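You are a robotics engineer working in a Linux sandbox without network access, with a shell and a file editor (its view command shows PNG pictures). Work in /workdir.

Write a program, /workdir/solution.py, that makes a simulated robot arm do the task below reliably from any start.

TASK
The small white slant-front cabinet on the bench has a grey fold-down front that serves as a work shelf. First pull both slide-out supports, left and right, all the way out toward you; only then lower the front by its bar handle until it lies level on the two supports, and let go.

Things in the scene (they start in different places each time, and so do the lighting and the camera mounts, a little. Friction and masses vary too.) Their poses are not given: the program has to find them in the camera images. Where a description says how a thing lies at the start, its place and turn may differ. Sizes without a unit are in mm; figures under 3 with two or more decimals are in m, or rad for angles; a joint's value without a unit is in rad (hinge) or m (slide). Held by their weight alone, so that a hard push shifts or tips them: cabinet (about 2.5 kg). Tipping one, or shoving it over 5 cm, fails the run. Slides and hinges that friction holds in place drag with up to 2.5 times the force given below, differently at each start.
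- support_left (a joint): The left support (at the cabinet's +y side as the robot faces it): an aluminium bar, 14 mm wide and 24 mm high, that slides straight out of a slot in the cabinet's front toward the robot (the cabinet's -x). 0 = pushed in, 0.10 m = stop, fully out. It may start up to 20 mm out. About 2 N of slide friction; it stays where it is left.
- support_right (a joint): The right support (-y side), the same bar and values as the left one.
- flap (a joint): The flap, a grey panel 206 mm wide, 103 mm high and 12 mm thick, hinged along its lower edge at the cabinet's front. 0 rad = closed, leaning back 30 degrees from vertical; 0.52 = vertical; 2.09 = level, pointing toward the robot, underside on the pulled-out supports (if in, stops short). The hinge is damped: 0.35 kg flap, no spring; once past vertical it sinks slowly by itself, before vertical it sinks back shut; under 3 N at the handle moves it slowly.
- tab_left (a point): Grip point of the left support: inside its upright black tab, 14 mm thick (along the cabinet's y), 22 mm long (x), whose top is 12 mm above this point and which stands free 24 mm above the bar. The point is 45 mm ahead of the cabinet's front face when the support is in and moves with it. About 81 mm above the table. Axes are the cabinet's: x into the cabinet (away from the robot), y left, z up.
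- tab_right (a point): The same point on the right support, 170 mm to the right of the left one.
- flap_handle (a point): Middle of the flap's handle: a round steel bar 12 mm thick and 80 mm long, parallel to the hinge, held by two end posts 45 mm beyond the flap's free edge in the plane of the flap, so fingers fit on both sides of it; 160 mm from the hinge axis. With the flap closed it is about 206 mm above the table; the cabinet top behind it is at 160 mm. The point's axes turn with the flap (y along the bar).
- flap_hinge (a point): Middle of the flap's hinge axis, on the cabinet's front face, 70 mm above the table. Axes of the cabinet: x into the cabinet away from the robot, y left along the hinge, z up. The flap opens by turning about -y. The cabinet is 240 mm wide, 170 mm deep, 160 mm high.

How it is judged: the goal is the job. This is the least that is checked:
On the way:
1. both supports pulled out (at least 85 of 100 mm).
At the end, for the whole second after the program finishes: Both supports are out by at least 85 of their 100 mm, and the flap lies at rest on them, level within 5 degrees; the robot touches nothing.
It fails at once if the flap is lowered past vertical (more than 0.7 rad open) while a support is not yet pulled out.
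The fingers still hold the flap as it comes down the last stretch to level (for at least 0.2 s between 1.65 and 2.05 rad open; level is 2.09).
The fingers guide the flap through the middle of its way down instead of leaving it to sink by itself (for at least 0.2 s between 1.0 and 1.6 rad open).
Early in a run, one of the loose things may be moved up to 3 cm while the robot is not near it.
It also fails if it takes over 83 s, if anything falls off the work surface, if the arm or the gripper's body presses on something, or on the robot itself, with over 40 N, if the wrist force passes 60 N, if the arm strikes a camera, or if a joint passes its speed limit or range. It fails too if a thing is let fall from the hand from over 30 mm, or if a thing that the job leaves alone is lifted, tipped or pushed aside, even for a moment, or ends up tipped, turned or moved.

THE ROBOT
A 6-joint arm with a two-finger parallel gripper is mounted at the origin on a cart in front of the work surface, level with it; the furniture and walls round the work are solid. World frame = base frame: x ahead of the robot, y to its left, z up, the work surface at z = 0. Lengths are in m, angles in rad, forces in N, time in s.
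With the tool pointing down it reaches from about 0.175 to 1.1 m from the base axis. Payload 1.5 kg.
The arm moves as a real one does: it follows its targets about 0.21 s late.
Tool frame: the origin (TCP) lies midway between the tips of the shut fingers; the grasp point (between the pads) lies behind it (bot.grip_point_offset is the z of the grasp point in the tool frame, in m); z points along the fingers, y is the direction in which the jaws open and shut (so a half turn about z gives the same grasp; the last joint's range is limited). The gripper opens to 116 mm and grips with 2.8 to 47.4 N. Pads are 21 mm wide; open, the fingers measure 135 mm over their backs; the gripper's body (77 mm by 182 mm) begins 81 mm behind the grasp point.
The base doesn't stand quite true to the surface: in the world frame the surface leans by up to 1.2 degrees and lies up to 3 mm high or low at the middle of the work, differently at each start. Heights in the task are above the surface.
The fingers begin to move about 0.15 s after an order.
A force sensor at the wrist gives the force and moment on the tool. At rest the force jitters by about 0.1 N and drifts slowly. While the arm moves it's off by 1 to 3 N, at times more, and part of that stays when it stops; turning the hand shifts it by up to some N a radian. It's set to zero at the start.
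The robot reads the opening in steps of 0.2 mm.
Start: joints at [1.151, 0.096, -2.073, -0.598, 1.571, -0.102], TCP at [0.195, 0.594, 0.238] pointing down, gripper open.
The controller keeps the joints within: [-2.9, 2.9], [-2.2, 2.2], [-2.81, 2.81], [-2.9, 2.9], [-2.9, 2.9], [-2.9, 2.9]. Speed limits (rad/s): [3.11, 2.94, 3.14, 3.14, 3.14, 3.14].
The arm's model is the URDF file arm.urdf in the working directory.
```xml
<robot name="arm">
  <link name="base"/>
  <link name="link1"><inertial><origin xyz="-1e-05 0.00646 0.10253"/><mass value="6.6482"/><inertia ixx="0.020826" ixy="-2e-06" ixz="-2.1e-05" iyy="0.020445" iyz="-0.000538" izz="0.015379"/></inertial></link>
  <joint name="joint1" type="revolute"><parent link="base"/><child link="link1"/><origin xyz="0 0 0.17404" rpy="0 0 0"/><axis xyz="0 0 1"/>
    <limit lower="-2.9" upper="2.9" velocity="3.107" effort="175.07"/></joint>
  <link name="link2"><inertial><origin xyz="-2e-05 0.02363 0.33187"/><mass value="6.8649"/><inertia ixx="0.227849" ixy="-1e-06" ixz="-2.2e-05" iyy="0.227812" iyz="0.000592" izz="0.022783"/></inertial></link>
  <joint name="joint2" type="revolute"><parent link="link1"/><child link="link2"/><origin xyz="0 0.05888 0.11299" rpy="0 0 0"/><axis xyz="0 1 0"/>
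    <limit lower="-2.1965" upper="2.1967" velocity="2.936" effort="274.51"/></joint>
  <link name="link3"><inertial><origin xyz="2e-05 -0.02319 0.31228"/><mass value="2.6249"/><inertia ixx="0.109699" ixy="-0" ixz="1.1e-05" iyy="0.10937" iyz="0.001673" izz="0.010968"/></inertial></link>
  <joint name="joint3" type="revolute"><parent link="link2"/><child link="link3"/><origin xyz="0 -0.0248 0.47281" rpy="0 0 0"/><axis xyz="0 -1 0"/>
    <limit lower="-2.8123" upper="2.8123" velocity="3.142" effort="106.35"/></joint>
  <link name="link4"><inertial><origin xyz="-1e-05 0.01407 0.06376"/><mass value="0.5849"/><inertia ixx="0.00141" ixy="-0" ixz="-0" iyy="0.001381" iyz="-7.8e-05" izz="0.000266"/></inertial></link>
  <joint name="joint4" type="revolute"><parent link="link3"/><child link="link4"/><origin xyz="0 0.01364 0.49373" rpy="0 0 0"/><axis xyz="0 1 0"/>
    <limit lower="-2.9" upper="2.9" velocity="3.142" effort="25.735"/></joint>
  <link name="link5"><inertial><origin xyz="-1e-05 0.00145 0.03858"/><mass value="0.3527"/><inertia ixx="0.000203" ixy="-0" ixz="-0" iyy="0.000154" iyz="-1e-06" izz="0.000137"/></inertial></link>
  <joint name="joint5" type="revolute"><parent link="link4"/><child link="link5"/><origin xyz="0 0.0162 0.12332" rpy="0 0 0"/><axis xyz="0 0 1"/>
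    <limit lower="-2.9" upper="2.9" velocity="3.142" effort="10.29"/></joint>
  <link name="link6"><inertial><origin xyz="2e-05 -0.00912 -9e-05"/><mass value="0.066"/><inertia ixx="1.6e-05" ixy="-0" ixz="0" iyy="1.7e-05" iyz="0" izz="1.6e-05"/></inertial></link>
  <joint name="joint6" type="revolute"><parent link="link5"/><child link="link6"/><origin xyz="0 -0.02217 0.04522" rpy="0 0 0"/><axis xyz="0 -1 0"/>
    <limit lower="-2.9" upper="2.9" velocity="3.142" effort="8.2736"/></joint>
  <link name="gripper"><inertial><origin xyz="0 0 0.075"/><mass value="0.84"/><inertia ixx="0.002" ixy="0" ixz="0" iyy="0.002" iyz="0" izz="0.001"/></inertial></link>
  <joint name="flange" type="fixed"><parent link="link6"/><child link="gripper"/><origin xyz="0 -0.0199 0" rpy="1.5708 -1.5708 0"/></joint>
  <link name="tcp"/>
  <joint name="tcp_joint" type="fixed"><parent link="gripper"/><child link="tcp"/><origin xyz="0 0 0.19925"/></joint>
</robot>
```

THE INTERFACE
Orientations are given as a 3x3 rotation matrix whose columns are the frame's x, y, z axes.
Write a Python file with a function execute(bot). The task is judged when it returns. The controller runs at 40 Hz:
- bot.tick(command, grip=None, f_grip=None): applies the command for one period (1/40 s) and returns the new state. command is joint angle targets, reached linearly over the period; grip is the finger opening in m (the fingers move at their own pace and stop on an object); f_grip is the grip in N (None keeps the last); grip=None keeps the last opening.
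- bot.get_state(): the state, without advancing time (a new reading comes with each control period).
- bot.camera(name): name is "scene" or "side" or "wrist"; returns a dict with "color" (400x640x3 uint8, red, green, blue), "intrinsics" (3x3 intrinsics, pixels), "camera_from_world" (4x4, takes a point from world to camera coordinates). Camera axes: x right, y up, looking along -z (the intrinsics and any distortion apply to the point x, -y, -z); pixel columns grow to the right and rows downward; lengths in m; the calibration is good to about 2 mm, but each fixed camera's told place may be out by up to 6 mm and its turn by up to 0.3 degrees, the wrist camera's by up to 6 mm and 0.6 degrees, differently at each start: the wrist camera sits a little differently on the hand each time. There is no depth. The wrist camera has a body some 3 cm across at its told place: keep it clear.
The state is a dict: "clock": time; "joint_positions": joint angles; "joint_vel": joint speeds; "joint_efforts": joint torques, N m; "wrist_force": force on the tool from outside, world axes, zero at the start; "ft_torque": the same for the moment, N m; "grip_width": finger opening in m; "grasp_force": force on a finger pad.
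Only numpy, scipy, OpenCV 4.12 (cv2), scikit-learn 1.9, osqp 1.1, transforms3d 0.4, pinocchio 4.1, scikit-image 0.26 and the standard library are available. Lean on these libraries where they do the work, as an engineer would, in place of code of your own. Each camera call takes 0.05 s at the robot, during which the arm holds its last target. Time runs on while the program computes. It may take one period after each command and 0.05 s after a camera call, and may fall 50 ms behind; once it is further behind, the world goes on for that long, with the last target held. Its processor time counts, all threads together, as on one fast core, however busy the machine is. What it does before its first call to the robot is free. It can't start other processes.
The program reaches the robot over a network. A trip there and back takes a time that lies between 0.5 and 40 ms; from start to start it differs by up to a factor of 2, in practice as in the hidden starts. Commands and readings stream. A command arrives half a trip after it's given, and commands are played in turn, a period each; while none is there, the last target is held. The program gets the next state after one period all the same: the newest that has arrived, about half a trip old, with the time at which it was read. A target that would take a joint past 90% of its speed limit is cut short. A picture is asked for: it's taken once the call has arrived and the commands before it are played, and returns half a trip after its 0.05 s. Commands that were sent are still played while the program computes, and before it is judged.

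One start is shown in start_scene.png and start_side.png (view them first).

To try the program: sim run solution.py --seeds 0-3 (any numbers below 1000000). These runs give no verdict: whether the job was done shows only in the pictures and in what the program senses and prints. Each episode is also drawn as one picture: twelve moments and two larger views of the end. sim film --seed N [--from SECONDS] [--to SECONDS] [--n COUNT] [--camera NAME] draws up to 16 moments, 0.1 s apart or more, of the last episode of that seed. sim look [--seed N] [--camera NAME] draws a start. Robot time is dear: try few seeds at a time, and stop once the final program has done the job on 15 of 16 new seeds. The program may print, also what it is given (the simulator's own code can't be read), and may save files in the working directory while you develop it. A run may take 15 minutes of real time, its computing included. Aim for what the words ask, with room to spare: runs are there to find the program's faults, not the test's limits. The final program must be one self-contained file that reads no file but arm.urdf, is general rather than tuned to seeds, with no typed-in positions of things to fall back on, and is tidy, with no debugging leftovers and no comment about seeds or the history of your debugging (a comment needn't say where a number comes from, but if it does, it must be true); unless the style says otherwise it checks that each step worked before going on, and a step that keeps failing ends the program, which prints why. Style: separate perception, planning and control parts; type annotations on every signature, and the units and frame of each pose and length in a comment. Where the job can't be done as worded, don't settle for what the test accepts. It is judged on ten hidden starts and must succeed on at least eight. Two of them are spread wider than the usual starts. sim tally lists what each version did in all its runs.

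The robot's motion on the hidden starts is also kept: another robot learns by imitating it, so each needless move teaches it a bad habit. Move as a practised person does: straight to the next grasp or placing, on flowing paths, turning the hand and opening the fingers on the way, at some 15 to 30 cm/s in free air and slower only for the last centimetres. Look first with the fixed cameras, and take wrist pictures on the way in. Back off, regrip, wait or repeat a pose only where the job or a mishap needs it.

View /workdir/start_scene.png

View /workdir/start_side.png

```bash
cd /workdir; ls -la; sim --help; sim run --help; sim look --help; sim film --help; nproc; which python python3
```

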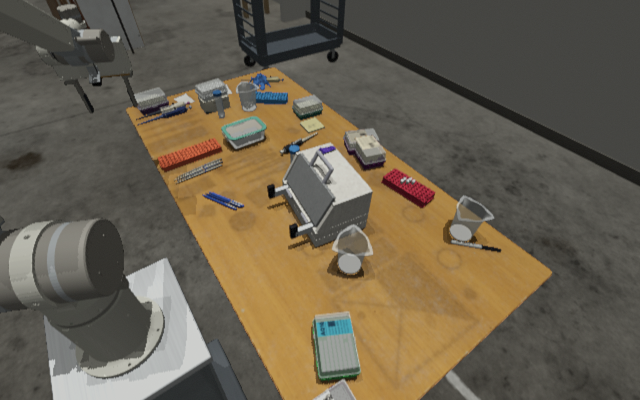

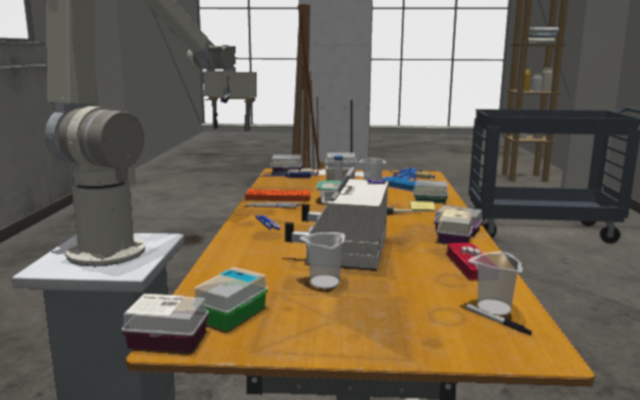

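```text
total 628
drwxr-xr-x  3 agent agent   4096 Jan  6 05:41 .
drwxr-xr-x 23 root  root    4096 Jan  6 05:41 ..
-rw-r--r--  1 agent agent   3054 Jan  1  1970 arm.urdf
drwxr-xr-x  2 agent agent   4096 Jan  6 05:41 pics
-rw-r--r--  1 agent agent 337960 Jan  1  1970 start_scene.png
-rw-r--r--  1 agent agent 284739 Jan  1  1970 start_side.png
usage: sim [-h] {run,look,film,tally} ...

positional arguments:
  {run,look,film,tally}

options:
  -h, --help            show this help message and exit
usage: sim run [-h] [--seeds SEEDS] [--film] program

positional arguments:
  program

options:
  -h, --help     show this help message and exit
  --seeds SEEDS
  --film
usage: sim look [-h] [--seed SEED] [--camera CAMERA]

options:
  -h, --help       show this help message and exit
  --seed SEED
  --camera CAMERA
usage: sim film [-h] [--seed SEED] [--from START] [--to STOP] [--n N]
                [--camera CAMERA]

options:
  -h, --help       show this help message and exit
  --seed SEED
  --from START
  --to STOP
  --n N
  --camera CAMERA
4
/bin/python
/bin/python3
```

```bash
cd /workdir; mkdir -p data; cat > cap.py <<'E'
import pickle, time, os, numpy as np
def execute(bot):
    d={n:bot.camera(n) for n in ("scene","side","wrist")}
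    d['state']=bot.get_state()
    np.set_printoptions(precision=4,suppress=True)
    print(bot.grip_point_offset,[a for a in dir(bot) if a[0]!='_'],d['state'])
    for n in ("scene","side","wrist"):
        print(n,{k:v for k,v in d[n].items() if k!='color'}, np.linalg.inv(d[n]['camera_from_world'])[:3,3])
    f='data/cap_%d.pkl'%(int(d['scene']['color'].sum())%1000000)
    print(f)
    pickle.dump(d,open(f,'wb'))
E
time sim run cap.py --seeds 0-1; ls data pics; sim look --seed 2; sim tally
```

```text
seed 0: ran (1.49 s)
  peaks (forces smoothed over 0.04 s; joint_speed as a share of its limit): {'wrist_N': 0.03, 'joint_speed': 0.0}
  printed:
    -0.0115 ['IKError', 'camera', 'get_state', 'grip_point_offset', 'tick'] {'clock': 0.1833, 'joint_positions': array([ 1.1505,  0.096 , -2.0738, -0.5975,  1.5708, -0.1025]), 'joint_vel': array([ 0.0001,  0.0006, -0.0004, -0.0001,  0.0001,  0.0004]), 'joint_efforts': array([ -0.0804, -20.9281,  21.4546,  -2.337 ,   0.0126,   0.0077]), 'wrist_force': array([ 0.0474,  0.0964, -0.0098]), 'ft_torque': array([-0.0084, -0.0064, -0.0018]), 'grasp_force': 0.0, 'grip_width': 0.116025}
    scene {'intrinsics': array([[327.4224,   0.    , 313.4972],
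           [  0.    , 327.4224, 196.0684],
           [  0.    ,   0.    ,   1.    ]]), 'camera_from_world': array([[ 0.8082, -0.5881, -0.0316, -0.43  ],
           [ 0.427 ,  0.5481,  0.7192, -0.3414],
           [-0.4056, -0.5947,  0.6941, -0.7366],
           [ 0.    ,  0.    ,  0.    ,  1.    ]])} [ 0.1945 -0.5038  0.7433]
    side {'intrinsics': array([[542.9308,   0.    , 319.6922],
           [  0.    , 542.9308, 188.1341],
           [  0.    ,   0.    ,   1.    ]]), 'camera_from_world': array([[ 0.999 ,  0.0382, -0.0222, -0.5378],
           [ 0.0133,  0.2195,  0.9755, -0.1715],
           [ 0.0421, -0.9749,  0.2188, -1.3702],
           [ 0.    ,  0.    ,  0.    ,  1.    ]])} [ 0.5973 -1.2776  0.4552]
    wrist {'intrinsics': array([[293.0596,   0.    , 320.6679],
           [  0.    , 293.0596, 201.1246],
           [  0.    ,   0.    ,   1.    ]]), 'camera_from_world': array([[ 0.9501, -0.312 , -0.001 , -0.0052],
           [ 0.2997,  0.9134, -0.2756, -0.5632],
           [ 0.0869,  0.2615,  0.9613, -0.5953],
           [ 0.    ,  0.    ,  0.    ,  1.    ]])} [0.2254 0.6685 0.417 ]
    data/cap_185138.pkl
seed 1: ran (1.5 s)
  peaks (forces smoothed over 0.04 s; joint_speed as a share of its limit): {'wrist_N': 0.01, 'joint_speed': 0.0}
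  printed:
    -0.0115 ['IKError', 'camera', 'get_state', 'grip_point_offset', 'tick'] {'clock': 0.1917, 'joint_positions': array([ 1.1505,  0.096 , -2.0738, -0.5975,  1.5708, -0.1025]), 'joint_vel': array([-0.0008, -0.0002, -0.0003,  0.0008, -0.0008, -0.0005]), 'joint_efforts': array([ -0.387 , -29.8747,  21.7329,  -2.3699,  -0.0257,   0.0178]), 'wrist_force': array([ 0.0167, -0.0027, -0.0416]), 'ft_torque': array([ 0.0062, -0.0102, -0.0076]), 'grasp_force': 0.0, 'grip_width': 0.116025}
    scene {'intrinsics': array([[327.4224,   0.    , 313.4972],
           [  0.    , 327.4224, 196.0684],
           [  0.    ,   0.    ,   1.    ]]), 'camera_from_world': array([[ 0.8074, -0.5897, -0.0155, -0.4491],
           [ 0.423 ,  0.5604,  0.7121, -0.3647],
           [-0.4113, -0.5815,  0.7019, -0.7151],
           [ 0.    ,  0.    ,  0.    ,  1.    ]])} [ 0.2228 -0.4763  0.7547]
    side {'intrinsics': array([[542.9308,   0.    , 319.6922],
           [  0.    , 542.9308, 188.1341],
           [  0.    ,   0.    ,   1.    ]]), 'camera_from_world': array([[ 0.9982,  0.0535, -0.028 , -0.5403],
           [ 0.0129,  0.2638,  0.9645, -0.1467],
           [ 0.059 , -0.9631,  0.2626, -1.3856],
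           [ 0.    ,  0.    ,  0.    ,  1.    ]])} [ 0.6229 -1.2669  0.4902]
    wrist {'intrinsics': array([[293.0596,   0.    , 320.6679],
           [  0.    , 293.0596, 201.1246],
           [  0.    ,   0.    ,   1.    ]]), 'camera_from_world': array([[ 0.9501, -0.312 , -0.001 , -0.0052],
           [ 0.2996,  0.9134, -0.2756, -0.5632],
           [ 0.0869,  0.2615,  0.9613, -0.5953],
           [ 0.    ,  0.    ,  0.    ,  1.    ]])} [0.2254 0.6685 0.417 ]
    data/cap_631370.pkl
2 run
data:
cap_185138.pkl
cap_631370.pkl

pics:
picture: /workdir/pics/look_1.png
version 1, cap.py: 2 runs, on seeds 0-1; peak wrist force 0 N, highest fall 0 mm, largest shift of a thing to be left alone 0 mm
The program as it stands hasn't run.

real	0m4.554s
user	0m0.021s
sys	0m0.008s
```

```bash
cd /workdir; for s in 3 4 5 6 7 8 9; do sim look --seed $s; done; python -c "
import cv2;print(cv2.imread('pics/look_1.png').shape)"
```

View /workdir/pics/look_1.png

```text
picture: /workdir/pics/look_2.png
picture: /workdir/pics/look_3.png
picture: /workdir/pics/look_4.png
picture: /workdir/pics/look_5.png
picture: /workdir/pics/look_6.png
picture: /workdir/pics/look_7.png
picture: /workdir/pics/look_8.png
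(400, 640, 3)
```

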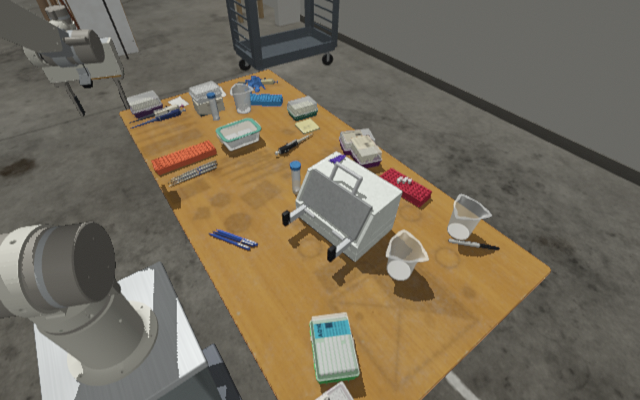

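```bash
cd /workdir; ls data pics; python -c "
import cv2,numpy as np
im=[cv2.resize(cv2.imread(f'pics/look_{i}.png')[90:320,170:470],None,fx=1.6,fy=1.6,interpolation=cv2.INTER_CUBIC) for i in range(1,9)]
cv2.imwrite('m.png',np.vstack([np.hstack(im[:4]),np.hstack(im[4:])]))"
```

View /workdir/m.png

```text
data:
cap_185138.pkl
cap_631370.pkl

pics:
look_1.png
look_2.png
look_3.png
look_4.png
look_5.png
look_6.png
look_7.png
look_8.png
```

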